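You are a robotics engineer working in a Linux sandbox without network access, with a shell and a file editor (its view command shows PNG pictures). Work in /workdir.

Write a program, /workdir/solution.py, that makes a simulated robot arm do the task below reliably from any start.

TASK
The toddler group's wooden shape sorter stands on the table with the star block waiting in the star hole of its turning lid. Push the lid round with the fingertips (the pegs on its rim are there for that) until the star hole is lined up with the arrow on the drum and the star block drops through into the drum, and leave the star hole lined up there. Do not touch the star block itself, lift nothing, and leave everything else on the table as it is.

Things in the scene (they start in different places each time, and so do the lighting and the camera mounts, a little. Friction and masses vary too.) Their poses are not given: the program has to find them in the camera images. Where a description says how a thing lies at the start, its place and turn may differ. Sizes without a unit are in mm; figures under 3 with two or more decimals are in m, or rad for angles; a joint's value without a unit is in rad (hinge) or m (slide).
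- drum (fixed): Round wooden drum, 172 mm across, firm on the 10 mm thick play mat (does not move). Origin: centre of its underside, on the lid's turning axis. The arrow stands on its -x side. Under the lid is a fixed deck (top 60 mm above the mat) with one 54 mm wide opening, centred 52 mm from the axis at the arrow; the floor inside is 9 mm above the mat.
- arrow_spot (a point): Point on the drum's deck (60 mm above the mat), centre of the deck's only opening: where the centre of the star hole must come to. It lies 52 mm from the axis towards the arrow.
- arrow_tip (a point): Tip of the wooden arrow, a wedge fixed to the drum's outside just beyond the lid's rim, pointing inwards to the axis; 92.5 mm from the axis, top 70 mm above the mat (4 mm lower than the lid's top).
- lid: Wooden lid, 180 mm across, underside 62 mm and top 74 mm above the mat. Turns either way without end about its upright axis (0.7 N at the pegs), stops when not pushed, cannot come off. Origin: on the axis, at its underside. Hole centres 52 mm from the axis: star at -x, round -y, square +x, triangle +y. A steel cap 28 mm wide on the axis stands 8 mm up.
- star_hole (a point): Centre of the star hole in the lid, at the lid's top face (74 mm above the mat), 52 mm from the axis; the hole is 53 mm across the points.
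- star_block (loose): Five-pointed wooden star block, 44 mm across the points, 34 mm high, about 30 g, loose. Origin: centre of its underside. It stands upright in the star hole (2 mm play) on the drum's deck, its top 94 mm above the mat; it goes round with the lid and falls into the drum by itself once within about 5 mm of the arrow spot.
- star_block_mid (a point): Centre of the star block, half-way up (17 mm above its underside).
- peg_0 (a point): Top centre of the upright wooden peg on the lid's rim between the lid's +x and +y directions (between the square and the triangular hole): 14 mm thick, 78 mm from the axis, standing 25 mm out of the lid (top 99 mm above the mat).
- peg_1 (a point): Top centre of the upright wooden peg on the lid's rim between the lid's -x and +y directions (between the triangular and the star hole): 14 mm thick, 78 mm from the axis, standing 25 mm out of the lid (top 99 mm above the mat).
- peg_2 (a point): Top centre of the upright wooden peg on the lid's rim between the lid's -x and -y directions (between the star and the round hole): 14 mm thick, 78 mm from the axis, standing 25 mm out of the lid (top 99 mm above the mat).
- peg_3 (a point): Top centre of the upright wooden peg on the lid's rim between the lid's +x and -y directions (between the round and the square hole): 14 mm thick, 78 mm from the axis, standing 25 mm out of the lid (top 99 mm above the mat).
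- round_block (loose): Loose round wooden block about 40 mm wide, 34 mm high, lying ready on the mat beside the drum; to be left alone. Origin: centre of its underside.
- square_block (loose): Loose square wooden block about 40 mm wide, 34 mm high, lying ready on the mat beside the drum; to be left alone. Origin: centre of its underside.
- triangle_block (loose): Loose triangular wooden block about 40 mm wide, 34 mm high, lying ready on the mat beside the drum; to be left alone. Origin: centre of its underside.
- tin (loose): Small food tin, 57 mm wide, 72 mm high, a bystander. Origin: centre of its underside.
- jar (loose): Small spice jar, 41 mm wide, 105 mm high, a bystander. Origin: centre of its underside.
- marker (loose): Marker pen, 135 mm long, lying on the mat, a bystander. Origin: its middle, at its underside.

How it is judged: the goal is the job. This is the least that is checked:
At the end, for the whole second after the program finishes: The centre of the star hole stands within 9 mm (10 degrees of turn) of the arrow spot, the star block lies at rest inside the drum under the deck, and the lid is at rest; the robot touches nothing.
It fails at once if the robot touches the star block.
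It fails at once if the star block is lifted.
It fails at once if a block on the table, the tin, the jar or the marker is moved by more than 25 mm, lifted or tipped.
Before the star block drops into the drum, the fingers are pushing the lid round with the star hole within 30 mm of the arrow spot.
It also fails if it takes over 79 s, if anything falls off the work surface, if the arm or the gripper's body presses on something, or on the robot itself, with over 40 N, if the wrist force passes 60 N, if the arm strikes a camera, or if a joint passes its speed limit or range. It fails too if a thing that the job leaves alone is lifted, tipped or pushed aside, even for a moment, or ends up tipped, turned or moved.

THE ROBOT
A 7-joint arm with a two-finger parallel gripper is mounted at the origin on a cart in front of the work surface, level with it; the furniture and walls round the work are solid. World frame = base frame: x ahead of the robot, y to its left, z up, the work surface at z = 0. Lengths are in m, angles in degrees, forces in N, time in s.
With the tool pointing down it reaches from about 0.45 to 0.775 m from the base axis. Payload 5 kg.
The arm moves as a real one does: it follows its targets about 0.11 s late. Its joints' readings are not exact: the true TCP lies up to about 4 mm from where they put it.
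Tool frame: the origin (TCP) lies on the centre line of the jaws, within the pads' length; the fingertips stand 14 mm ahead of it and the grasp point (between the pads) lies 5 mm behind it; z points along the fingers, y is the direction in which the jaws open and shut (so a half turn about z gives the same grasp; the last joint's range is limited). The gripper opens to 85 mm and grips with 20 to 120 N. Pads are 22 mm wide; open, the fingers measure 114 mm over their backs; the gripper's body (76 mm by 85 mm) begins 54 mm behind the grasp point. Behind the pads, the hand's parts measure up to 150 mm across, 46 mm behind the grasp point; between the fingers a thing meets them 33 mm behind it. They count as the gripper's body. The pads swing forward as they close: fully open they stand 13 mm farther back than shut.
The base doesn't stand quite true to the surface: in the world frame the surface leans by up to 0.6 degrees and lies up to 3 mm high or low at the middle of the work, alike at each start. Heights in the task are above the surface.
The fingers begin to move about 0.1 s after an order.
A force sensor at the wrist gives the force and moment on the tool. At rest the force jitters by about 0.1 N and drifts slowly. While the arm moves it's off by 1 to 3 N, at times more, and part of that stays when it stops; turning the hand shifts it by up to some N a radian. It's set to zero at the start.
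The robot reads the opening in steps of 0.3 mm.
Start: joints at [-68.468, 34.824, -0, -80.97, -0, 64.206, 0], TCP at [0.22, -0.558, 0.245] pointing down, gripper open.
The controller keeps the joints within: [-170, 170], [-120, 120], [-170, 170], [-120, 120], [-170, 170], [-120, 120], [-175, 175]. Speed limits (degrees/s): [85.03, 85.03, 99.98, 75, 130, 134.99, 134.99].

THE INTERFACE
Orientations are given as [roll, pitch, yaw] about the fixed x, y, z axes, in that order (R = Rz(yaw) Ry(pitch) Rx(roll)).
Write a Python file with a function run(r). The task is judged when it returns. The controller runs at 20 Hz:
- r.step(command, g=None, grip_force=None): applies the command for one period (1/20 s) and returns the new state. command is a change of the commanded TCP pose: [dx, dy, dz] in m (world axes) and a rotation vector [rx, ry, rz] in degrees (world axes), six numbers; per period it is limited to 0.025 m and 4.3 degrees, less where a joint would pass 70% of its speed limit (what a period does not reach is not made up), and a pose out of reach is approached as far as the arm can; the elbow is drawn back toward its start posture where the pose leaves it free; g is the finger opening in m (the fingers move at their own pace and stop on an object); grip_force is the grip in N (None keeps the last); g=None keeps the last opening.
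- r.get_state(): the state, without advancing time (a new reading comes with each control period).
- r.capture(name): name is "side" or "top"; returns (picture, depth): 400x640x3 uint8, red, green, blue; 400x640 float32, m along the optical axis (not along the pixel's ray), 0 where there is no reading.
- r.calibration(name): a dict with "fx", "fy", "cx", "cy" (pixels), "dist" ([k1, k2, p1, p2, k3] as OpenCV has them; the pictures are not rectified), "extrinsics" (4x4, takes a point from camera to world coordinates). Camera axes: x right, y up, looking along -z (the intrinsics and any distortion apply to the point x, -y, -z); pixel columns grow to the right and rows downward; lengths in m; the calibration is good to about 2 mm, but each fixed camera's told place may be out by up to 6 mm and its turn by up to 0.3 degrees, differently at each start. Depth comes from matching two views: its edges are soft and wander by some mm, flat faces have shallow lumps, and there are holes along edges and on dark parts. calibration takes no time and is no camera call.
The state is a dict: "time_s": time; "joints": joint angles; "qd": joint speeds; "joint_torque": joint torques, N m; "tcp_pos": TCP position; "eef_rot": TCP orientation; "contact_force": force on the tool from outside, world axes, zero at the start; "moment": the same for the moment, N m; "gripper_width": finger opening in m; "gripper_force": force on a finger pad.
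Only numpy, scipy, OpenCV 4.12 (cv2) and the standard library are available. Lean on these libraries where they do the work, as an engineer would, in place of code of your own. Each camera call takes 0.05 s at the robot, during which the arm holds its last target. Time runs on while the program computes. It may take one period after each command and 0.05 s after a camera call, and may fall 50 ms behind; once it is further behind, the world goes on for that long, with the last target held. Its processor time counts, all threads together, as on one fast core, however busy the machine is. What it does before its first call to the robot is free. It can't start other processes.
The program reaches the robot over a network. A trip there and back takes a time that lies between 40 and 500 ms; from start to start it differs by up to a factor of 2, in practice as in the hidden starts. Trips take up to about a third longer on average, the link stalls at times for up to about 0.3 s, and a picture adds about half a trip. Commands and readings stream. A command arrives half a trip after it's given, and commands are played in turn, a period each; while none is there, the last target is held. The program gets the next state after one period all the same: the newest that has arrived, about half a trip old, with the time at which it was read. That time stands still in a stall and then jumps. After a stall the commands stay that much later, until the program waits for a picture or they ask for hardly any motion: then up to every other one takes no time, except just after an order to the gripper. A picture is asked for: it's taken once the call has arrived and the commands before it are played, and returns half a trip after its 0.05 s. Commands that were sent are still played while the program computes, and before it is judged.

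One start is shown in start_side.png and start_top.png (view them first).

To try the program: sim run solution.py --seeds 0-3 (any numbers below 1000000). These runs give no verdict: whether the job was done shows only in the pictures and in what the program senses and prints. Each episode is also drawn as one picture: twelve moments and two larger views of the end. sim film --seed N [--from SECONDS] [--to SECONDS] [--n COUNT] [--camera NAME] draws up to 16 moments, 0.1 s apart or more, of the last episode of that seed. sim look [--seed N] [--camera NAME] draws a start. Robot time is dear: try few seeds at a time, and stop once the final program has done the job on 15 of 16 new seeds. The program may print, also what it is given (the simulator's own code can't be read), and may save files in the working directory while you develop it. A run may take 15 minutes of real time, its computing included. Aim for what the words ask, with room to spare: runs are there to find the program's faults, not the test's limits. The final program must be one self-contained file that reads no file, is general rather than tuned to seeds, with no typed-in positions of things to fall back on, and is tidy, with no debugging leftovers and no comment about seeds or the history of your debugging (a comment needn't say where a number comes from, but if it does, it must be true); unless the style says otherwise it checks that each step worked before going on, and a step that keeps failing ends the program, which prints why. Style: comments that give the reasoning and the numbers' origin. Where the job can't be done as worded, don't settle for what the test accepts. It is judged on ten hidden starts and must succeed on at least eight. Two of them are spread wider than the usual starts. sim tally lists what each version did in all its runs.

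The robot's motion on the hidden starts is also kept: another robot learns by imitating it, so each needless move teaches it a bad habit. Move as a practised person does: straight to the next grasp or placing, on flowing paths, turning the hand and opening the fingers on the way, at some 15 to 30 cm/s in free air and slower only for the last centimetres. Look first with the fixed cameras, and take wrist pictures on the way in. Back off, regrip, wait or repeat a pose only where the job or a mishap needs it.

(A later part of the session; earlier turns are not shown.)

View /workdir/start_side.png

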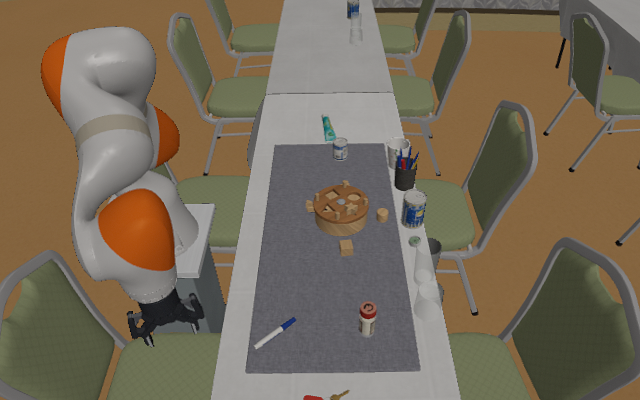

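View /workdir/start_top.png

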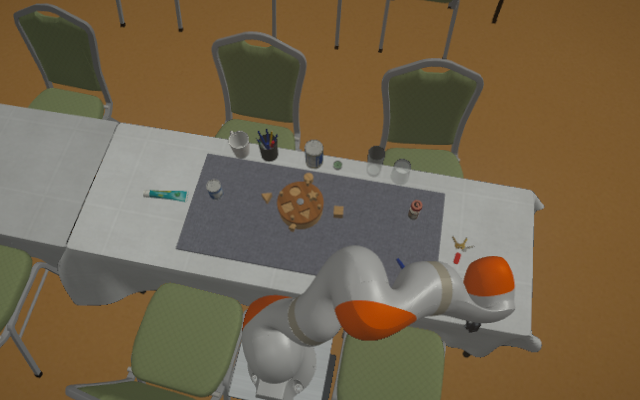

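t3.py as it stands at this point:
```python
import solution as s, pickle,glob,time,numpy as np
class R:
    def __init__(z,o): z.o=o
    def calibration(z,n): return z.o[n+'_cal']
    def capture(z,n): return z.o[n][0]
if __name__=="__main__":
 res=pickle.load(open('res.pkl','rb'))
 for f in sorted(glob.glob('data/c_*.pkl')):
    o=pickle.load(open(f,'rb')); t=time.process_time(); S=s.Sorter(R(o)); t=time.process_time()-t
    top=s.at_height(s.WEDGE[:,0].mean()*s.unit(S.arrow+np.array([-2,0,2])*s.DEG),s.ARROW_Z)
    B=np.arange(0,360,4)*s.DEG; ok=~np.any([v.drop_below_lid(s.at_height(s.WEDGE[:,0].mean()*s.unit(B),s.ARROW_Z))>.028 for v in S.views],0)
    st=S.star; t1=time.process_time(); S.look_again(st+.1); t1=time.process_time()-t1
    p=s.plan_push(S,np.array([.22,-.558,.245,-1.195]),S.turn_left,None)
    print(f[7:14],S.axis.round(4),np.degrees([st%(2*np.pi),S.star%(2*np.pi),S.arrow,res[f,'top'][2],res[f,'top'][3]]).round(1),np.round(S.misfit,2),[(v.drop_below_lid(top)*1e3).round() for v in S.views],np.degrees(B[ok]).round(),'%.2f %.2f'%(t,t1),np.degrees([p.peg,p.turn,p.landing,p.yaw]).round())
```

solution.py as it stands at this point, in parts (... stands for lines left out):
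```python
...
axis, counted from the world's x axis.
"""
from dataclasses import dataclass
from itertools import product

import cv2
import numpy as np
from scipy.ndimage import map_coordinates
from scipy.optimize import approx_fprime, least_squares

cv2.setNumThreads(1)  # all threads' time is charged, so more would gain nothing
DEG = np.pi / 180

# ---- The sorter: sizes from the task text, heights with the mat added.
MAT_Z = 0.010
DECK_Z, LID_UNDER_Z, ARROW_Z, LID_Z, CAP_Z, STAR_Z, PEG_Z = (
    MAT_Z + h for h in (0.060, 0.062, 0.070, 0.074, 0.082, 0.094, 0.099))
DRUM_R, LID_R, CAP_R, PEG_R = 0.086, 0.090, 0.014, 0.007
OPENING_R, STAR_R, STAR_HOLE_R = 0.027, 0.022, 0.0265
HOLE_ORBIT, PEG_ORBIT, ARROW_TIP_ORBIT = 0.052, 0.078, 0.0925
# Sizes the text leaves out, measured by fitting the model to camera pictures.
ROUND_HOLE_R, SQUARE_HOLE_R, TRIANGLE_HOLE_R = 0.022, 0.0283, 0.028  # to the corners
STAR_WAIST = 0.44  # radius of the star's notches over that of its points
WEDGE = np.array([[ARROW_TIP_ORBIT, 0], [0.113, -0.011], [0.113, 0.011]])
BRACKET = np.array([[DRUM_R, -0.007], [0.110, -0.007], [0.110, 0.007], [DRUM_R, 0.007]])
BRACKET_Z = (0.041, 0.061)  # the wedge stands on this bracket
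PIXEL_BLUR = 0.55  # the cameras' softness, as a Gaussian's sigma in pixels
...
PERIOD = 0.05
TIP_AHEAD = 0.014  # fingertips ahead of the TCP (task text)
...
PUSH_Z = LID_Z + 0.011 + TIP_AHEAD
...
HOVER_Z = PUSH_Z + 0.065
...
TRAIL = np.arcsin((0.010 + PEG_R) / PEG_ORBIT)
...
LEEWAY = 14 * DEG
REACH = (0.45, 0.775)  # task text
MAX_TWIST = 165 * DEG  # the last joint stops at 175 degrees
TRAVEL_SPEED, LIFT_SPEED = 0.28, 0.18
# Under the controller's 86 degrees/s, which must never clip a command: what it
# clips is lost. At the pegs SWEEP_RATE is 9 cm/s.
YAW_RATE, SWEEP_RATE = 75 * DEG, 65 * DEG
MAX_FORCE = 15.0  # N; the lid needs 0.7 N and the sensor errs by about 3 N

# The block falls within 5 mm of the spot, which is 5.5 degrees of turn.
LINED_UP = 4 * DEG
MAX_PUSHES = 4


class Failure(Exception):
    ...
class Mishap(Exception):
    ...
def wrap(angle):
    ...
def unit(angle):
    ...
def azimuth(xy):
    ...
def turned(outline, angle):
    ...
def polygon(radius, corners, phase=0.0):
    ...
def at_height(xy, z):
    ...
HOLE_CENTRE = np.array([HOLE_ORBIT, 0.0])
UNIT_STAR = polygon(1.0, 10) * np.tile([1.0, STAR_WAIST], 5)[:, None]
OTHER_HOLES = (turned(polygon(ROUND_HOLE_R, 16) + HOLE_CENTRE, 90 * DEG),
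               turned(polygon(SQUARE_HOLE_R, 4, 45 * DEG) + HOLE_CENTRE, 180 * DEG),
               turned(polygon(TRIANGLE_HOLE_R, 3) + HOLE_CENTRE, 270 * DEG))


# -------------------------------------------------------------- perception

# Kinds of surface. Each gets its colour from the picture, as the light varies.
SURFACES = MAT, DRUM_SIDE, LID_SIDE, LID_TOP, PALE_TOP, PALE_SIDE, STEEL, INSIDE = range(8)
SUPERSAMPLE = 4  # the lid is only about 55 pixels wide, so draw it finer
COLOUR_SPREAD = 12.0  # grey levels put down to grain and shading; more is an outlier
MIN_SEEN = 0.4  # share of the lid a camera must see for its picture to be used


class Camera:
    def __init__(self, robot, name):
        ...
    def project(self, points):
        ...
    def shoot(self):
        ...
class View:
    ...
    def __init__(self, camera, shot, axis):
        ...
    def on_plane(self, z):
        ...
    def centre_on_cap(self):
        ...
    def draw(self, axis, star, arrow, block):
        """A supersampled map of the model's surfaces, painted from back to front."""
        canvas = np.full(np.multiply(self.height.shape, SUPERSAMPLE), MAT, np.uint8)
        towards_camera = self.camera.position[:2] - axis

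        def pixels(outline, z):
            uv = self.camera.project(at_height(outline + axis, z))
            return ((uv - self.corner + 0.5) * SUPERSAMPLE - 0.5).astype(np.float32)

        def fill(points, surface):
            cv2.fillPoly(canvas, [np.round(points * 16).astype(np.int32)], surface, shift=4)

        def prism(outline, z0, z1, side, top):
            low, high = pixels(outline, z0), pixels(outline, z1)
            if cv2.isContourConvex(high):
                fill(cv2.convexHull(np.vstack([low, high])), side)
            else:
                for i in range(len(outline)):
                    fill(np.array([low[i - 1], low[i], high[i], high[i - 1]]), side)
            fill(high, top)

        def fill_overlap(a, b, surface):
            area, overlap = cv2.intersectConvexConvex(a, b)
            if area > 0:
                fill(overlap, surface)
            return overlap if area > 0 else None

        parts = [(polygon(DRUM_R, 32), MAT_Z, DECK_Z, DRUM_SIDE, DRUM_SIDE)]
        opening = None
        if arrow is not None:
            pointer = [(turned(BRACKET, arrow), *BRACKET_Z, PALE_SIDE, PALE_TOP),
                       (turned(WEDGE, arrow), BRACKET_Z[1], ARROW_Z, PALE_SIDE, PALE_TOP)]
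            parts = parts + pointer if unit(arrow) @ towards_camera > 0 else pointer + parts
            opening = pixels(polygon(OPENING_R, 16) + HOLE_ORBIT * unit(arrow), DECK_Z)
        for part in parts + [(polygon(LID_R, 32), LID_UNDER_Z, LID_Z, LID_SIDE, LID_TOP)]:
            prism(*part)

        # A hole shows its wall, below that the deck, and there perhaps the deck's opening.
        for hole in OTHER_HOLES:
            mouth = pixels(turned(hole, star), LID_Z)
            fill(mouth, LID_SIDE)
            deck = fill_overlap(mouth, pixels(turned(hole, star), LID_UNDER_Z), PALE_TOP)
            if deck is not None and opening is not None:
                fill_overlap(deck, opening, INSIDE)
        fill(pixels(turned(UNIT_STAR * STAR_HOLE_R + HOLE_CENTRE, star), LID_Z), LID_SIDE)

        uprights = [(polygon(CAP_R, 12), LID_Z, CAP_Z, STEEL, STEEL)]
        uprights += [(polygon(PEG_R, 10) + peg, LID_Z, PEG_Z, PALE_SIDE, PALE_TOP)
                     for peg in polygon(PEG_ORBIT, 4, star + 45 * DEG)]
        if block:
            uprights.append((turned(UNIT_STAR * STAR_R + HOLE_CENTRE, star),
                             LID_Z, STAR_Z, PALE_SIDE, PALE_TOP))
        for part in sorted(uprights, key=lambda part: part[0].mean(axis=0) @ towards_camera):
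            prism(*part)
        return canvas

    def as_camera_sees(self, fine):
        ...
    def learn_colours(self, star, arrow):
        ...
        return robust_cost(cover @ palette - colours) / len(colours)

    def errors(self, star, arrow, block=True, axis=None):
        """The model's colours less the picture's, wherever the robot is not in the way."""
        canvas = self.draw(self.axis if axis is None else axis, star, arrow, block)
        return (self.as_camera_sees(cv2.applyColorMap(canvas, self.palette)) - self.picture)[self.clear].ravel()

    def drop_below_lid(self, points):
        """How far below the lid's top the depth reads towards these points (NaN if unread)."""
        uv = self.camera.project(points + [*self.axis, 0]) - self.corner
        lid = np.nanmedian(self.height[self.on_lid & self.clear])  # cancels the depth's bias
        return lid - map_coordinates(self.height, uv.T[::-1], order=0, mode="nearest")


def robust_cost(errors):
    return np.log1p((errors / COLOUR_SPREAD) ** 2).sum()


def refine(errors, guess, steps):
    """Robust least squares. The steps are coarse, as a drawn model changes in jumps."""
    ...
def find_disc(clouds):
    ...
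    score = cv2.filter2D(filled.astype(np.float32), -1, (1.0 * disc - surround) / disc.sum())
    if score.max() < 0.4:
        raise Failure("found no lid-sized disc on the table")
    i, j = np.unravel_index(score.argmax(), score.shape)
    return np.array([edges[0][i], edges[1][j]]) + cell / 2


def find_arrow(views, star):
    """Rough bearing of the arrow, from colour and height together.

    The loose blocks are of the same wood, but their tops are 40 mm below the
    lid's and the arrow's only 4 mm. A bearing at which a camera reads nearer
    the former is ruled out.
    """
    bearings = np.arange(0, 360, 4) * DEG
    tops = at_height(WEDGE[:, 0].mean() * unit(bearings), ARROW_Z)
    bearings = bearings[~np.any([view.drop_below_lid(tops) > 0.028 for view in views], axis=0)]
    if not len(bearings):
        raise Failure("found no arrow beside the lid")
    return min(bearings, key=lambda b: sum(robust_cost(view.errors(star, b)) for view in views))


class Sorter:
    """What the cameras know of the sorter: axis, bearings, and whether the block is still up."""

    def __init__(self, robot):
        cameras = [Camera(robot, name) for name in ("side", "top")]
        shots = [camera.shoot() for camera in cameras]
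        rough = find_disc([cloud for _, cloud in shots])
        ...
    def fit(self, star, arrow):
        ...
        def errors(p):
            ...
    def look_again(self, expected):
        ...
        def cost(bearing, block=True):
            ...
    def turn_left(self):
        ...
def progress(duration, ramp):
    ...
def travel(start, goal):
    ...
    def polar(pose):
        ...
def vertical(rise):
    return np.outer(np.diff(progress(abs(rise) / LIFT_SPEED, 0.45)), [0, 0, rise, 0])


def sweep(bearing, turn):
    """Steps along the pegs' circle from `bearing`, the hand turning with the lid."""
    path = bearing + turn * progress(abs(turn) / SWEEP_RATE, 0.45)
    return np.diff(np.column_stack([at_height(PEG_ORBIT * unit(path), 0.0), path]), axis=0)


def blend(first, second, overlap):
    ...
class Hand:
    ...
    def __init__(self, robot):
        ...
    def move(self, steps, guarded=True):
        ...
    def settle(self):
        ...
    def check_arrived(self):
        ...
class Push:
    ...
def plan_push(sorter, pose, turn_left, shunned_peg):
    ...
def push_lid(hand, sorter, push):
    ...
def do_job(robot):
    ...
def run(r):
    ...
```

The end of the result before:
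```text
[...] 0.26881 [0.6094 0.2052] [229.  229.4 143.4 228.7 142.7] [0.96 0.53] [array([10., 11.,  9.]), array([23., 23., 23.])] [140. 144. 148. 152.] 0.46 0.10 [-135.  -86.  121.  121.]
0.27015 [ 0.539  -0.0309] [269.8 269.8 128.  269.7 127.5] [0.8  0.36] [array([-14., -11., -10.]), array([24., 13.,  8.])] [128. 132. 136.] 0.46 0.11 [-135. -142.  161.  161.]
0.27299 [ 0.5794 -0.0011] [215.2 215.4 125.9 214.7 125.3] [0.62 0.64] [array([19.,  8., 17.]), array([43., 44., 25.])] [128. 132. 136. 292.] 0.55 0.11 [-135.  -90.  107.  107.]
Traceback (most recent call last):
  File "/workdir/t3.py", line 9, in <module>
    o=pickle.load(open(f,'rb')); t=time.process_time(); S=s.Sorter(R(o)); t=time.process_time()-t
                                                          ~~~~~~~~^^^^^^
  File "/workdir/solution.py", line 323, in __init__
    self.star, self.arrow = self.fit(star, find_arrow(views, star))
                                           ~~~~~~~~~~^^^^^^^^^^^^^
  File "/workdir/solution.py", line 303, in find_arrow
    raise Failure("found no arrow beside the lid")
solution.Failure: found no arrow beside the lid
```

```bash
cd /workdir; cat > t4.py <<'E'
from t3 import *
import cv2
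res=pickle.load(open('res.pkl','rb'))
B=np.arange(0,360,4)*s.DEG
def fa(views,star):
    gain=[];loc=[];dr=[]
    for v in views:
        def em(b):
            e=np.zeros(v.picture.shape); e[v.clear]=v.errors(star,b).reshape(-1,3); return np.log1p((e/12)**2).sum(2)
        e0=em(None); g=[];l=[]
        rr=v.on_plane(s.ARROW_Z-.01)-v.axis
        for b in B:
            e=em(b); g.append((e0-e).sum()); m=np.linalg.norm(rr-.105*s.unit(b),axis=2)<.028; l.append(e[m].mean())
        gain.append(g);loc.append(l)
        dr.append(v.drop_below_lid(s.at_height(.106*s.unit(B),s.ARROW_Z)))
    gain,loc,dr=map(np.array,(gain,loc,dr)); T=abs(s.wrap(B-true))<.06; F=abs(s.wrap(B-true))>.25
    o=''
    for nm,x in(('side',gain[0]),('top',gain[1]),('sum',gain.sum(0)),('min',gain.min(0)),('g/l',(gain/loc).sum(0)),('gtop/l',(gain/loc)[1]),('gside/l',(gain/loc)[0])):
        o+=' %s %4.0f/%4.0f'%(nm,x[T].max(),x[F].max())
    print(f[7:14],o,(dr[:,F][:,gain.sum(0)[F].argmax()]*1e3).round())
    return true
s.find_arrow=fa
for f in sorted(glob.glob('data/c_*.pkl')):
    true=([res[f,n][3] for n in('top','side') if 1.9<res[f,n][3]<4.3] or [np.radians(231.5)])[0]
    s.Sorter(R(pickle.load(open(f,'rb'))))
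E
OMP_NUM_THREADS=1 python3 t4.py
```

```text
0.24863  side  359/ -19 top    2/-221 sum  361/-355 min    2/-249 g/l  691/-182 gtop/l    4/-117 gside/l  687/ -12 [nan 73.]
0.24903  side  125/-222 top -197/-186 sum  -72/-420 min -197/-222 g/l  -49/-183 gtop/l -128/ -56 gside/l   79/-115 [31. 70.]
0.24919  side  290/ -63 top  205/ -67 sum  495/-265 min  205/-161 g/l  747/-131 gtop/l  366/ -23 gside/l  381/ -62 [nan 36.]
0.24979  side  265/ 118 top -128/  53 sum  137/ -24 min -128/ -90 g/l   35/ -17 gtop/l -185/  20 gside/l  220/  67 [25. 65.]
0.25031  side  214/  -4 top  129/  67 sum  343/ -85 min  129/ -54 g/l  630/ -30 gtop/l  277/  26 gside/l  353/  -1 [63. 64.]
0.25052  side   92/ 124 top -235/ 135 sum -143/  -2 min -235/ -71 g/l -285/ -15 gtop/l -352/  52 gside/l   67/  70 [69. 38.]
0.26134  side  426/ 170 top -223/ -60 sum  202/ -23 min -223/ -98 g/l  379/ -55 gtop/l -240/ -26 gside/l  648/ 136 [44. 68.]
0.26429  side  228/ -64 top   39/-245 sum  267/-380 min   39/-288 g/l  254/-213 gtop/l   42/ -93 gside/l  212/ -46 [25. 73.]
0.26740  side  387/-117 top  169/  98 sum  556/-400 min  169/-236 g/l  588/-130 gtop/l  182/  49 gside/l  406/ -58 [11. 66.]
0.26881  side  328/  38 top  -13/-174 sum  315/-307 min  -13/-220 g/l  353/-162 gtop/l  -22/ -93 gside/l  375/  25 [ 9. 70.]
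0.27015  side  171/ -59 top  154/ -80 sum  325/-272 min  154/-153 g/l  609/-160 gtop/l  368/ -37 gside/l  241/ -56 [25. 69.]
0.27299  side  272/  60 top -101/-259 sum  171/-370 min -101/-266 g/l  266/-139 gtop/l -109/-122 gside/l  374/  51 [-4. 58.]
0.27416  side  190/  74 top   54/ 118 sum  238/ -40 min   54/ -69 g/l  174/ -45 gtop/l   44/  46 gside/l  131/  78 [nan 44.]
0.27503  side  367/ 276 top   31/  96 sum  398/ 123 min   31/ -29 g/l  343/   4 gtop/l   28/  39 gside/l  315/  88 [38. 63.]
0.27529  side  324/ -84 top   96/-218 sum  420/-336 min   96/-218 g/l  394/-199 gtop/l  102/ -88 gside/l  292/ -71 [nan 79.]
0.27846  side -102/ 210 top -130/-152 sum -232/ -69 min -130/-206 g/l -258/ -37 gtop/l -170/ -62 gside/l  -88/  85 [34. 41.]
```

```bash
cd /workdir; python3 - <<'E'
s=open('solution.py').read()
s=s.replace('''        def fill_overlap(a, b, surface):
            area, overlap = cv2.intersectConvexConvex(a, b)
            if area > 0:
                fill(overlap, surface)
            return overlap if area > 0 else None

''','')
s=s.replace("        opening = None\n","").replace("            opening = pixels(polygon(OPENING_R, 16) + HOLE_ORBIT * unit(arrow), DECK_Z)\n","")
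s=s.replace('''        # A hole shows its wall, below that the deck, and there perhaps the deck's opening.
''','''        # A hole shows its dark wall and, through its lower end, the pale deck.
''')
s=s.replace('''            deck = fill_overlap(mouth, pixels(turned(hole, star), LID_UNDER_Z), PALE_TOP)
            if deck is not None and opening is not None:
                fill_overlap(deck, opening, INSIDE)
''','''            area, deck = cv2.intersectConvexConvex(mouth, pixels(turned(hole, star), LID_UNDER_Z))
            if area > 0:
                fill(deck, PALE_TOP)
''')
s=s.replace("STEEL, INSIDE = range(8)","STEEL = range(7)").replace("OPENING_R, STAR_R, STAR_HOLE_R = 0.027, 0.022, 0.0265","STAR_R, STAR_HOLE_R = 0.022, 0.0265")
open('solution.py','w').write(s)
E
OMP_NUM_THREADS=1 python3 t4.py
```

```text
0.24863  side  170/ -44 top  190/ -41 sum  361/-274 min  170/-174 g/l  636/-122 gtop/l  308/ -18 gside/l  328/ -60 [62. 41.]
0.24903  side  484/  41 top  200/ 133 sum  683/-219 min  200/-172 g/l  437/ -87 gtop/l  130/  62 gside/l  307/  19 [31. 69.]
0.24919  side  254/ 108 top  206/  63 sum  459/  13 min  206/ -13 g/l  701/   6 gtop/l  367/  23 gside/l  334/  66 [nan 34.]
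0.24979  side  127/ 118 top  199/  53 sum  325/ -24 min  127/ -90 g/l  392/ -17 gtop/l  287/  20 gside/l  105/  67 [25. 65.]
0.25031  side   86/  -4 top  197/  67 sum  283/ -85 min   86/ -54 g/l  565/ -30 gtop/l  423/  26 gside/l  141/  -1 [63. 64.]
0.25052  side  171/ 124 top  224/ 135 sum  395/  -2 min  171/ -71 g/l  460/ -15 gtop/l  335/  52 gside/l  124/  70 [69. 38.]
0.26134  side  103/ 128 top  181/  68 sum  284/ -23 min  103/ -98 g/l  375/ -55 gtop/l  219/  27 gside/l  157/  56 [44. 68.]
0.26429  side   82/ 129 top  192/ -47 sum  274/ -19 min   82/-131 g/l  281/ -21 gtop/l  205/ -18 gside/l   76/  46 [59. 73.]
0.26740  side  361/  77 top  150/  98 sum  512/ -90 min  150/-139 g/l  542/ -57 gtop/l  162/  49 gside/l  380/  55 [36. 72.]
0.26881  side  185/ 107 top  175/  96 sum  360/  21 min  175/ -34 g/l  510/  11 gtop/l  298/  37 gside/l  212/  77 [47. 26.]
0.27015  side   78/ -45 top  163/  23 sum  242/-195 min   78/-142 g/l  502/-108 gtop/l  391/  11 gside/l  111/ -56 [nan 66.]
0.27299  side   82/ -31 top  139/  41 sum  221/-142 min   82/ -92 g/l  263/ -56 gtop/l  149/  15 gside/l  114/ -32 [76. 72.]
0.27416  side  205/ 242 top  147/ 133 sum  353/  99 min  147/ -52 g/l  273/  21 gtop/l  132/  51 gside/l  142/ 146 [38. 54.]
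0.27503  side  340/ 276 top  247/  98 sum  587/ 123 min  247/ -29 g/l  516/   4 gtop/l  224/  42 gside/l  292/  88 [38. 63.]
0.27529  side  239/ 167 top  206/  75 sum  445/  31 min  206/ -74 g/l  435/ -39 gtop/l  219/  32 gside/l  215/  64 [34. 74.]
0.27846  side  349/ 275 top  248/ 115 sum  597/ 135 min  248/ -53 g/l  627/   1 gtop/l  327/  48 gside/l  300/ 107 [34. 72.]
```

```bash
cd /workdir; python3 - <<'E'
s=open('solution.py').read()
a=s.index('    def drop_below_lid'); b=s.index('def robust_cost')
s=s[:a].rstrip()+'\n\n\n'+s[b:]
a=s.index('def find_arrow'); b=s.index('class Sorter')
s=s[:a]+'''def find_arrow(views, star):
    """Rough bearing of the arrow: where drawing it in improves the match most.

    A loose block is of the same wood and can pass for the arrow in one picture.
    But it is 36 mm lower, so the other camera sees it elsewhere. Hence the less
    convinced camera counts three times.
    """
    bearings = np.arange(0, 360, 4) * DEG
    without = np.array([robust_cost(view.errors(star, None)) for view in views])
    gain = without - [[robust_cost(view.errors(star, b)) for view in views] for b in bearings]
    best = np.argmax(gain.sum(axis=1) + 2 * gain.min(axis=1))
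    if gain[best].sum() <= 0:
        raise Failure("found no arrow beside the lid")
    return bearings[best]


'''+s[b:]
s=s.replace("from scipy.ndimage import map_coordinates\n","")
open('solution.py','w').write(s)
E
OMP_NUM_THREADS=1 python3 - <<'E'
from t3 import *
for f in sorted(glob.glob('data/c_*.pkl')):
    t=time.process_time(); S=s.Sorter(R(pickle.load(open(f,'rb')))); print(f,np.degrees([S.star,S.arrow]).round(1),round(time.process_time()-t,2))
E
mkdir -p logs; cat > wrap.txt <<'E'

_run=run
def run(r):
    import pickle
    L=dict(states=[],shots=[],cal={n:r.calibration(n) for n in("side","top")})
    class W:
        def calibration(s,n): return L['cal'][n]
        def get_state(s): return r.get_state()
        def capture(s,n):
            x=r.capture(n); L['shots'].append((n,x,r.get_state())); return x
        def step(s,c,g=None,grip_force=None):
            st=r.step(c,g=g,grip_force=grip_force); L['states'].append((c,st)); return st
    try: _run(W())
    finally:
        n="logs/%.5f.pkl"%abs(L['cal']['top']['extrinsics'][0][3]); pickle.dump(L,open(n,'wb'))
        print(n,"maxF %.1f"%max([0]+[np.linalg.norm(s['contact_force']) for c,s in L['states']]))
E
cat solution.py wrap.txt > dev.py; sim run dev.py --seeds 0-2
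```

```text
data/c_0.24863.pkl [232.1 131.8] 0.76
data/c_0.24903.pkl [285.9 189.3] 0.85
data/c_0.24919.pkl [210.5 152.6] 0.69
data/c_0.24979.pkl [ 47.4 148.6] 0.78
data/c_0.25031.pkl [  0.5 124.4] 0.77
data/c_0.25052.pkl [ 28.9 231.4] 0.75
data/c_0.26134.pkl [ 43.5 139.5] 0.79
data/c_0.26429.pkl [204.2 133. ] 0.77
data/c_0.26740.pkl [303.7 165. ] 0.72
data/c_0.26881.pkl [229.  143.3] 0.68
data/c_0.27015.pkl [269.8 128. ] 0.69
data/c_0.27299.pkl [215.3 125.8] 0.79
data/c_0.27416.pkl [ 94.6 221.6] 0.78
data/c_0.27503.pkl [  1.6 212.9] 0.74
data/c_0.27529.pkl [223.8 155.1] 0.71
data/c_0.27846.pkl [134.3 212. ] 0.72
seed 0: stopped at 6.91 s: the program stopped with an error, or used up its computing time (6.91 s, 0.9 s of it while the program computed)
  peaks (forces smoothed over 0.04 s; joint_speed as a share of its limit): {'wrist_N': 2.37, 'joint_speed': 0.52}
  printed:
    Traceback (most recent call last):
      File "/workdir/dev.py", line 528, in run
        try: _run(W())
             ~~~~^^^^^
      File "/workdir/dev.py", line 512, in run
        do_job(r)
        ~~~~~~^^^
      File "/workdir/dev.py", line 497, in do_job
        push_lid(hand, sorter, push)
        ~~~~~~~~^^^^^^^^^^^^^^^^^^^^
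      File "/workdir/dev.py", line 481, in push_lid
        lift = blend(vertical(HOVER_Z - PUSH_Z), sweep(bearing, -way * 3 * DEG), np.inf)
      File "/workdir/dev.py", line 388, in blend
        begin = max(0, len(first) - round(overlap / PERIOD))
                                    ~~~~~^^^^^^^^^^^^^^^^^^
    OverflowError: cannot convert float infinity to integer
    turning the lid by 124 degrees
    lead 3.9, left 10.1, bearing -38 way 1.0 seen 0.83 side
    logs/0.25031.pkl maxF 4.7
seed 1: stopped at 7.81 s: the program stopped with an error, or used up its computing time (7.81 s, 0.89 s of it while the program computed)
  peaks (forces smoothed over 0.04 s; joint_speed as a share of its limit): {'wrist_N': 1.86, 'joint_speed': 0.48}
  printed:
    Traceback (most recent call last):
      File "/workdir/dev.py", line 528, in run
        try: _run(W())
             ~~~~^^^^^
      File "/workdir/dev.py", line 512, in run
        do_job(r)
        ~~~~~~^^^
      File "/workdir/dev.py", line 497, in do_job
        push_lid(hand, sorter, push)
        ~~~~~~~~^^^^^^^^^^^^^^^^^^^^
      File "/workdir/dev.py", line 481, in push_lid
        lift = blend(vertical(HOVER_Z - PUSH_Z), sweep(bearing, -way * 3 * DEG), np.inf)
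      File "/workdir/dev.py", line 388, in blend
        begin = max(0, len(first) - round(overlap / PERIOD))
                                    ~~~~~^^^^^^^^^^^^^^^^^^
    OverflowError: cannot convert float infinity to integer
    turning the lid by -158 degrees
    lead 3.0, left 11.0, bearing 123 way -1.0 seen 1.00 side
    logs/0.25052.pkl maxF 4.9
seed 2: stopped at 6.95 s: the program stopped with an error, or used up its computing time (6.95 s, 0.94 s of it while the program computed)
  peaks (forces smoothed over 0.04 s; joint_speed as a share of its limit): {'wrist_N': 3.88, 'joint_speed': 0.37}
  printed:
    Traceback (most recent call last):
      File "/workdir/dev.py", line 528, in run
        try: _run(W())
             ~~~~^^^^^
      File "/workdir/dev.py", line 512, in run
        do_job(r)
        ~~~~~~^^^
      File "/workdir/dev.py", line 497, in do_job
        push_lid(hand, sorter, push)
        ~~~~~~~~^^^^^^^^^^^^^^^^^^^^
      File "/workdir/dev.py", line 481, in push_lid
        lift = blend(vertical(HOVER_Z - PUSH_Z), sweep(bearing, -way * 3 * DEG), np.inf)
      File "/workdir/dev.py", line 388, in blend
        begin = max(0, len(first) - round(overlap / PERIOD))
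                                    ~~~~~^^^^^^^^^^^^^^^^^^
    OverflowError: cannot convert float infinity to integer
    turning the lid by -71 degrees
    lead -1.9, left 15.9, bearing 25 way -1.0 seen 1.00 side
    logs/0.26429.pkl maxF 5.5
seed 0 drawn, picture: /workdir/pics/film_23_0.png
seed 1 drawn, picture: /workdir/pics/film_23_1.png
seed 2 drawn, picture: /workdir/pics/film_23_2.png
3 run
```

```bash
cd /workdir; python3 - <<'E'
s=open('solution.py').read()
s=s.replace("lift = blend(vertical(HOVER_Z - PUSH_Z), sweep(bearing, -way * 3 * DEG), np.inf)","lift = blend(sweep(bearing, -way * 3 * DEG), vertical(HOVER_Z - PUSH_Z), RAMP)")
s=s.replace("LIFT_SPEED, 0.45))","LIFT_SPEED, RAMP))").replace("SWEEP_RATE, 0.45)","SWEEP_RATE, RAMP)")
s=s.replace("MAX_FORCE = 15.0","RAMP = 0.45  # time to gather or shed speed in the short moves\nMAX_FORCE = 15.0")
open('solution.py','w').write(s)
E
cat solution.py wrap.txt > dev.py; sim run dev.py --seeds 0-3
```

```text
seed 0: ran (10.02 s, 1.02 s of it while the program computed)
  peaks (forces smoothed over 0.04 s; joint_speed as a share of its limit): {'wrist_N': 2.37, 'joint_speed': 0.52}
  printed:
    turning the lid by 124 degrees
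    lead 3.9, left 10.1, bearing -38 way 1.0 seen 0.83 side
    the star hole is 0.0 degrees from the arrow, the block gone
    done
    logs/0.25031.pkl maxF 4.7
seed 1: ran (10.87 s, 1.01 s of it while the program computed)
  peaks (forces smoothed over 0.04 s; joint_speed as a share of its limit): {'wrist_N': 1.86, 'joint_speed': 0.48}
  printed:
    turning the lid by -158 degrees
    lead 3.0, left 11.0, bearing 123 way -1.0 seen 1.00 side
    the star hole is -0.6 degrees from the arrow, the block gone
    done
    logs/0.25052.pkl maxF 4.9
seed 2: ran (10.07 s, 1.06 s of it while the program computed)
  peaks (forces smoothed over 0.04 s; joint_speed as a share of its limit): {'wrist_N': 3.88, 'joint_speed': 0.37}
  printed:
    turning the lid by -71 degrees
    lead -1.9, left 15.9, bearing 25 way -1.0 seen 1.00 side
    the star hole is -1.3 degrees from the arrow, the block gone
    done
    logs/0.26429.pkl maxF 5.5
seed 3: ran (9.42 s, 1.02 s of it while the program computed)
  peaks (forces smoothed over 0.04 s; joint_speed as a share of its limit): {'wrist_N': 2.16, 'joint_speed': 0.45}
  printed:
    turning the lid by -96 degrees
    lead 4.4, left 9.6, bearing 81 way -1.0 seen 0.99 side
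    the star hole is 0.4 degrees from the arrow, the block gone
    done
    logs/0.24903.pkl maxF 2.8
seed 0 drawn, picture: /workdir/pics/film_27_0.png
seed 1 drawn, picture: /workdir/pics/film_27_1.png
seed 2 drawn, picture: /workdir/pics/film_27_2.png
seed 3 drawn, picture: /workdir/pics/film_27_3.png
4 run
```

View /workdir/pics/film_27_0.png

```bash
cd /workdir; cat > t5.py <<'E'
import solution as s, pickle,glob,sys,numpy as np,cv2,os
class R:
    def __init__(z,L): z.L=L; z.i=0
    def calibration(z,n): return z.L['cal'][n]
    def capture(z,n):
        m,x,st=z.L['shots'][z.i]; z.i+=1; assert m==n; return x
rows=[]
for f in sorted(glob.glob('logs/*.pkl'),key=os.path.getmtime)[-int(sys.argv[1]):]:
    L=pickle.load(open(f,'rb')); r=R(L); S=s.Sorter(r); row=[]
    def big(a): return cv2.resize(np.clip(a,0,255).astype(np.uint8)[...,::-1],(300,260),interpolation=cv2.INTER_CUBIC)
    row.append(big(S.views[0].picture)); o=f+' '+str(np.round(S.misfit,2))
    while r.i<len(L['shots']):
        S.look_again(S.arrow); v=S.last
        c=[s.robust_cost(v.errors(S.star,S.arrow,b)) for b in(True,False)]
        o+=' | left %.1f up-gone %.0f per px %.2f t %.2f'%(S.turn_left/s.DEG,c[0]-c[1],min(c)/v.clear.sum(),L['shots'][r.i-1][2]['time_s'])
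        if len(row)<5: row+=[big(v.picture),big(v.as_camera_sees(cv2.applyColorMap(v.draw(v.axis,S.star,S.arrow,S.block_up),v.palette))*v.clear[...,None])]
    print(o); rows.append(np.hstack((row+[row[0]*0]*5)[:5]))
cv2.imwrite('o.png',np.vstack(rows))
E
python3 t5.py 4; python3 - <<'E'
import pickle,numpy as np
L=pickle.load(open('/workdir/logs/0.25031.pkl','rb'))
p=L['shots'][0][2]['tcp_pos'].copy()
for i,(c,s) in enumerate(L['states']):
    p+=c[:3]
    if i%3==0: print(i,'%.2f'%s['time_s'],(s['tcp_pos']*1e3).round(1),((p-s['tcp_pos'])*1e3).round(1),s['eef_rot'].round(1),'v %.2f'%(np.linalg.norm(c[:3])*20),s['contact_force'].round(1),round(s['gripper_width'],4),s['joints'].round())
E
```

View /workdir/o.png

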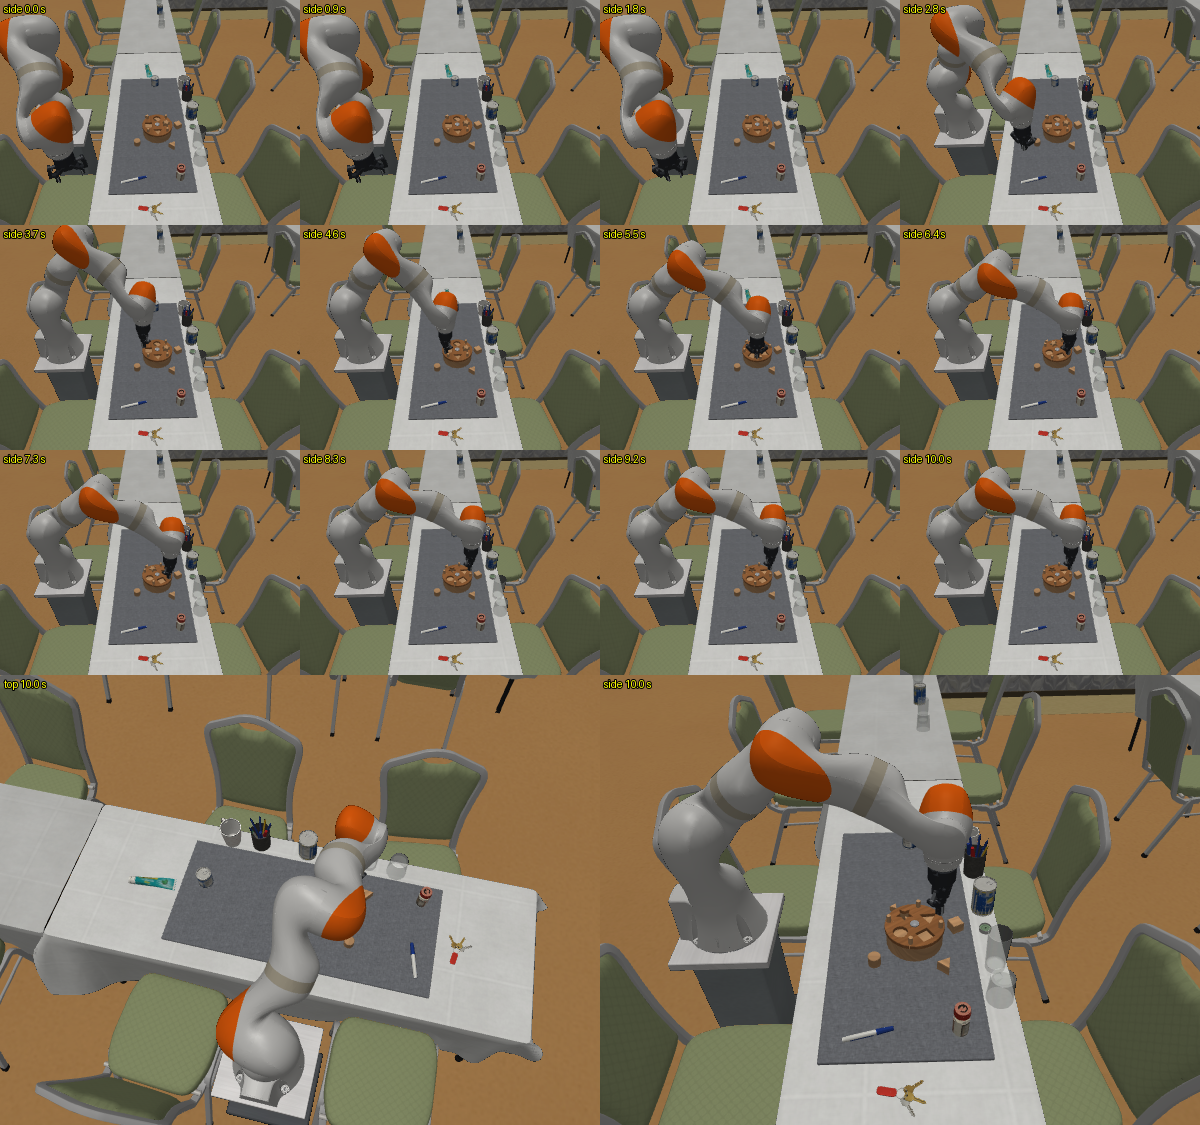

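```text
logs/0.25052.pkl [0.97 0.51] | left -11.0 up-gone -382 per px 0.91 t 7.67 | left -0.6 up-gone 450 per px 0.86 t 9.41
logs/0.24903.pkl [1.   0.57] | left -9.6 up-gone -484 per px 0.89 t 6.16 | left 0.4 up-gone 512 per px 0.88 t 7.94
logs/0.26429.pkl [1.   0.58] | left -16.0 up-gone -421 per px 1.18 t 6.80 | left -1.3 up-gone 376 per px 1.14 t 8.60
logs/0.25031.pkl [0.73 0.48] | left 10.1 up-gone -274 per px 1.03 t 6.74 | left 0.0 up-gone 266 per px 1.00 t 8.54
0 1.30 [ 220.2 -558.1  245.3] [0.1 0.  0. ] [180.    0.  -68.5] v 0.00 [ 0. -0. -0.] 0.0855 [-68.  35.  -0. -81.  -0.  64.   0.]
3 1.43 [ 220.2 -558.1  245.3] [ 3.3  1.8 -0.4] [-180.    -0.   -68.5] v 0.04 [-0.  -0.1  0.1] 0.0855 [-68.  35.  -0. -81.   0.  64.   0.]
6 1.60 [ 220.7 -557.9  245.3] [16.8  9.3 -2.4] [-180.    -0.   -68.6] v 0.15 [-0.4  0.1  0.1] 0.0709 [-68.  35.  -0. -81.   0.  64.   0.]
9 1.75 [ 226.2 -554.9  244.5] [38.7 23.1 -5.6] [180.   -0.  -69.6] v 0.25 [-1.  -0.1 -0.1] 0.0491 [-68.  35.  -0. -81.   0.  64.   2.]
12 1.88 [ 239.8 -547.2  242.5] [58.8 39.1 -8.7] [180.   -0.  -72.2] v 0.28 [-1.  -1.1  0.3] 0.0296 [-66.  35.  -1. -82.   0.  64.   6.]
15 2.05 [ 273.1 -526.4  237.7] [58.5 45.  -9.3] [180.   -0.  -78.5] v 0.28 [ 1.4 -0.4  0.3] 0.002 [-62.  34.  -1. -83.   1.  63.  15.]
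18 2.20 [ 306.7 -502.   232.4] [55.5 49.5 -9.4] [180.   -0.  -85.2] v 0.28 [-0.4 -1.   0.2] 0.0 [-57.  34.  -2. -84.   2.  62.  26.]
21 2.34 [ 337.4 -476.2  227.4] [53.  54.5 -9.7] [-180.     0.   -91.7] v 0.28 [1.6 0.3 0.1] 0.0 [-52.  34.  -3. -85.   2.  61.  36.]
24 2.48 [ 366.  -448.7  222.4] [ 50.1  59.4 -10. ] [180.   -0.  -98.3] v 0.28 [ 0.8 -1.  -0.3] 0.0 [-48.  34.  -4. -86.   3.  60.  46.]
27 2.65 [ 396.8 -414.2  216.4] [42.3 58.8 -9.4] [-180.    0. -106.] v 0.28 [ 2.  -1.1  0.3] 0.0 [-43.  34.  -5. -88.   3.  59.  57.]
30 2.80 [ 421.8 -381.4  211.1] [37.6 61.2 -9.4] [-180.   -0. -113.] v 0.27 [ 2.7 -1.1 -1.3] 0.0 [-38.  33.  -6. -89.   4.  58.  68.]
33 2.95 [ 444.3 -347.1  205.7] [32.8 63.2 -9.4] [ 180.     0.  -119.9] v 0.27 [ 2.7 -1.3  0.6] 0.0 [-33.  33.  -7. -90.   4.  57.  79.]
36 3.10 [ 463.9 -311.6  200.4] [27.9 64.9 -9.4] [ 180.     0.  -126.9] v 0.27 [ 3.  -0.5  0.6] 0.0 [-29.  33.  -7. -91.   5.  56.  89.]
39 3.23 [ 479.1 -279.2  195.6] [ 24.6  70.3 -10. ] [-180.    0. -133.] v 0.27 [ 2.9 -2.6 -0.4] 0.0 [-24.  33.  -8. -92.   5.  55.  99.]
42 3.40 [ 495.  -237.8  189.7] [17.5 65.7 -9.2] [-180.     0.  -140.7] v 0.24 [ 1.7 -3.1  0.6] 0.0 [-19.  33.  -9. -94.   6.  54. 110.]
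45 3.53 [ 505.1 -204.1  184.9] [12.4 60.7 -9.3] [ 180.     0.  -146.9] v 0.17 [ 3.3 -2.4 -1.5] 0.0 [-15.  33. -10. -95.   7.  53. 120.]
48 3.70 [ 514.  -164.7  179.4] [  5.4  35.5 -15.7] [ 180.    0. -154.] v 0.12 [ 2.3 -2.6  0.4] 0.0 [-10.  33. -10. -96.   7.  52. 131.]
51 3.85 [ 518.2 -139.5  173.3] [  1.6  13.5 -31.7] [ 180.     0.  -158.5] v 0.16 [ 3.  -1.9  0.9] 0.0 [ -7.  33. -10. -97.   7.  51. 138.]
54 4.00 [ 519.6 -128.3  158.5] [  0.1   2.4 -38.6] [-180.     0.  -160.6] v 0.13 [ 1.5 -1.8  0.7] 0.0 [ -6.  34. -10. -97.   8.  49. 141.]
57 4.15 [ 519.8 -126.   135.9] [  0.4  -1.2 -26. ] [-180.    0. -161.] v 0.04 [ 2.3 -3.7 -0.5] 0.0 [ -7.  36.  -9. -98.   8.  46. 141.]
60 4.29 [ 519.7 -125.9  117.7] [ 3.5 -8.3 -8.7] [ 180.   -0. -161.] v 0.07 [ 1.7 -2.8 -1.1] 0.0 [ -7.  38.  -9. -98.   8.  44. 141.]
63 4.45 [ 520.7 -128.6  109.8] [  8.7 -16.4  -0.7] [ 180.    -0.  -158.8] v 0.09 [ 2.1 -2.  -1.1] 0.0 [ -8.  39.  -7. -98.   7.  43. 140.]
66 4.59 [ 524.3 -136.3  109. ] [ 13.3 -18.7   0. ] [ 180.    -0.  -152.6] v 0.09 [ 2.3 -2.5 -0.8] 0.0 [-10.  40.  -6. -97.   5.  44. 134.]
69 4.75 [ 531.3 -147.4  109. ] [ 16.1 -16.1   0. ] [ 180.   -0. -143.] v 0.09 [ 0.2 -2.4  0.3] -0.0 [-13.  40.  -3. -95.   3.  44. 125.]
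72 4.90 [ 539.8 -157.   108.9] [ 18.6 -13.2   0.1] [ 180.    -0.  -133.5] v 0.09 [ 1.2 -2.2 -0. ] -0.0 [-16.  41.  -1. -93.   0.  45. 117.]
75 5.05 [ 549.9 -165.1  109. ] [ 20.5 -10.    0.1] [ 180.   -0. -124.] v 0.09 [ 0.6 -1.7 -0.8] -0.0 [-18.  43.   2. -91.  -2.  47. 108.]
78 5.19 [ 560.5 -171.1  109. ] [22.5 -6.8  0.1] [ 180.   -0. -115.] v 0.09 [ 0.1 -2.2 -1. ] -0.0 [-20.  44.   4. -89.  -4.  48. 101.]
81 5.35 [ 573.3 -175.7  108.9] [22.6 -2.8  0.1] [ 180.   -0. -105.] v 0.09 [ 0.4 -0.1  0.1] -0.0 [-21.  45.   6. -86.  -6.  49.  92.]
84 5.50 [ 586. -178.  109.] [22.7  0.9  0.1] [180.    0.  -95.5] v 0.09 [-1.  -0.1  0.1] -0.0 [-22.  47.   8. -83.  -7.  51.  84.]
87 5.65 [ 598.9 -178.2  109. ] [22.3  4.7  0. ] [180.   0. -86.] v 0.09 [-1.4  1.   0.9] -0.0 [-23.  48.  10. -81.  -9.  52.  75.]
90 5.81 [ 612.3 -176.1  109. ] [20.5  8.1  0.1] [180.   0. -76.] v 0.09 [-1.   0.6  1.2] -0.0 [-23.  50.  11. -78. -11.  54.  67.]
93 5.95 [ 623.9 -172.1  109. ] [19.5 11.5  0. ] [180.   0. -67.] v 0.09 [-0.9  0.8  1.6] -0.0 [-23.  51.  13. -76. -12.  55.  59.]
96 6.10 [ 635.3 -166.2  109. ] [16.4 13.7  0. ] [180.    0.  -57.5] v 0.07 [-2.2  1.   1.5] -0.0 [-23.  52.  14. -73. -13.  56.  51.]
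99 6.26 [ 645.9 -158.1  109. ] [9.1 9.5 0. ] [180.    0.  -47.6] v 0.02 [-3.8 -0.5  1.4] -0.0 [-22.  53.  15. -71. -15.  57.  43.]
102 6.38 [ 652. -152.  109.] [3.4 3.8 0. ] [180.    0.  -41.3] v 0.00 [-2.4  0.1  0.8] -0.0 [-22.  54.  16. -70. -15.  58.  37.]
105 6.95 [ 655.3 -148.2  109. ] [0.3 0.3 0. ] [180.    0.  -37.6] v 0.01 [-2.3 -0.   0.4] -0.0 [-21.  54.  15. -70. -14.  58.  33.]
108 7.08 [ 655.3 -148.2  109. ] [2.7 3.7 0. ] [180.    0.  -37.6] v 0.04 [-2.3 -0.3  0.4] -0.0 [-21.  54.  15. -70. -14.  58.  33.]
111 7.24 [ 656.2 -146.9  109. ] [5.3 8.1 0.1] [180.    0.  -36.3] v 0.04 [-2.9 -0.6  0.1] -0.0 [-20.  54.  14. -70. -13.  58.  32.]
114 7.39 [ 659.5 -142.2  109.1] [ 3.2  5.5 -0. ] [180.    0.  -32.2] v 0.01 [-3.   0.3  1.8] -0.0 [-20.  54.  14. -69. -14.  58.  28.]
117 7.53 [ 661.9 -138.2  109. ] [0.7 1.3 0.9] [180.    0.  -28.8] v 0.02 [-1.9 -0.3  0.2] -0.0 [-20.  54.  14. -69. -14.  58.  25.]
120 7.68 [ 662.7 -136.8  109.1] [-1.1 -2.  10.8] [180.   -0.  -27.6] v 0.10 [-2.3 -0.7  0.2] -0.0 [-19.  54.  14. -69. -13.  58.  23.]
123 7.83 [ 662.3 -137.2  111. ] [-1.5 -2.9 30.6] [180.   0. -28.] v 0.16 [-1.5  0.3 -1.3] 0.0 [-19.  54.  13. -69. -12.  58.  23.]
126 7.98 [ 661.2 -139.   123.7] [-0.5 -1.1 39.5] [180.    0.  -29.5] v 0.13 [-2.7 -0.6 -1. ] 0.0 [-18.  53.  12. -69. -11.  59.  24.]
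129 8.13 [ 660.8 -140.1  145.9] [-0.1 -0.  27.3] [180.    0.  -30.4] v 0.04 [-2.1 -0.6  0. ] 0.0 [-18.  51.  11. -68. -10.  61.  24.]
```

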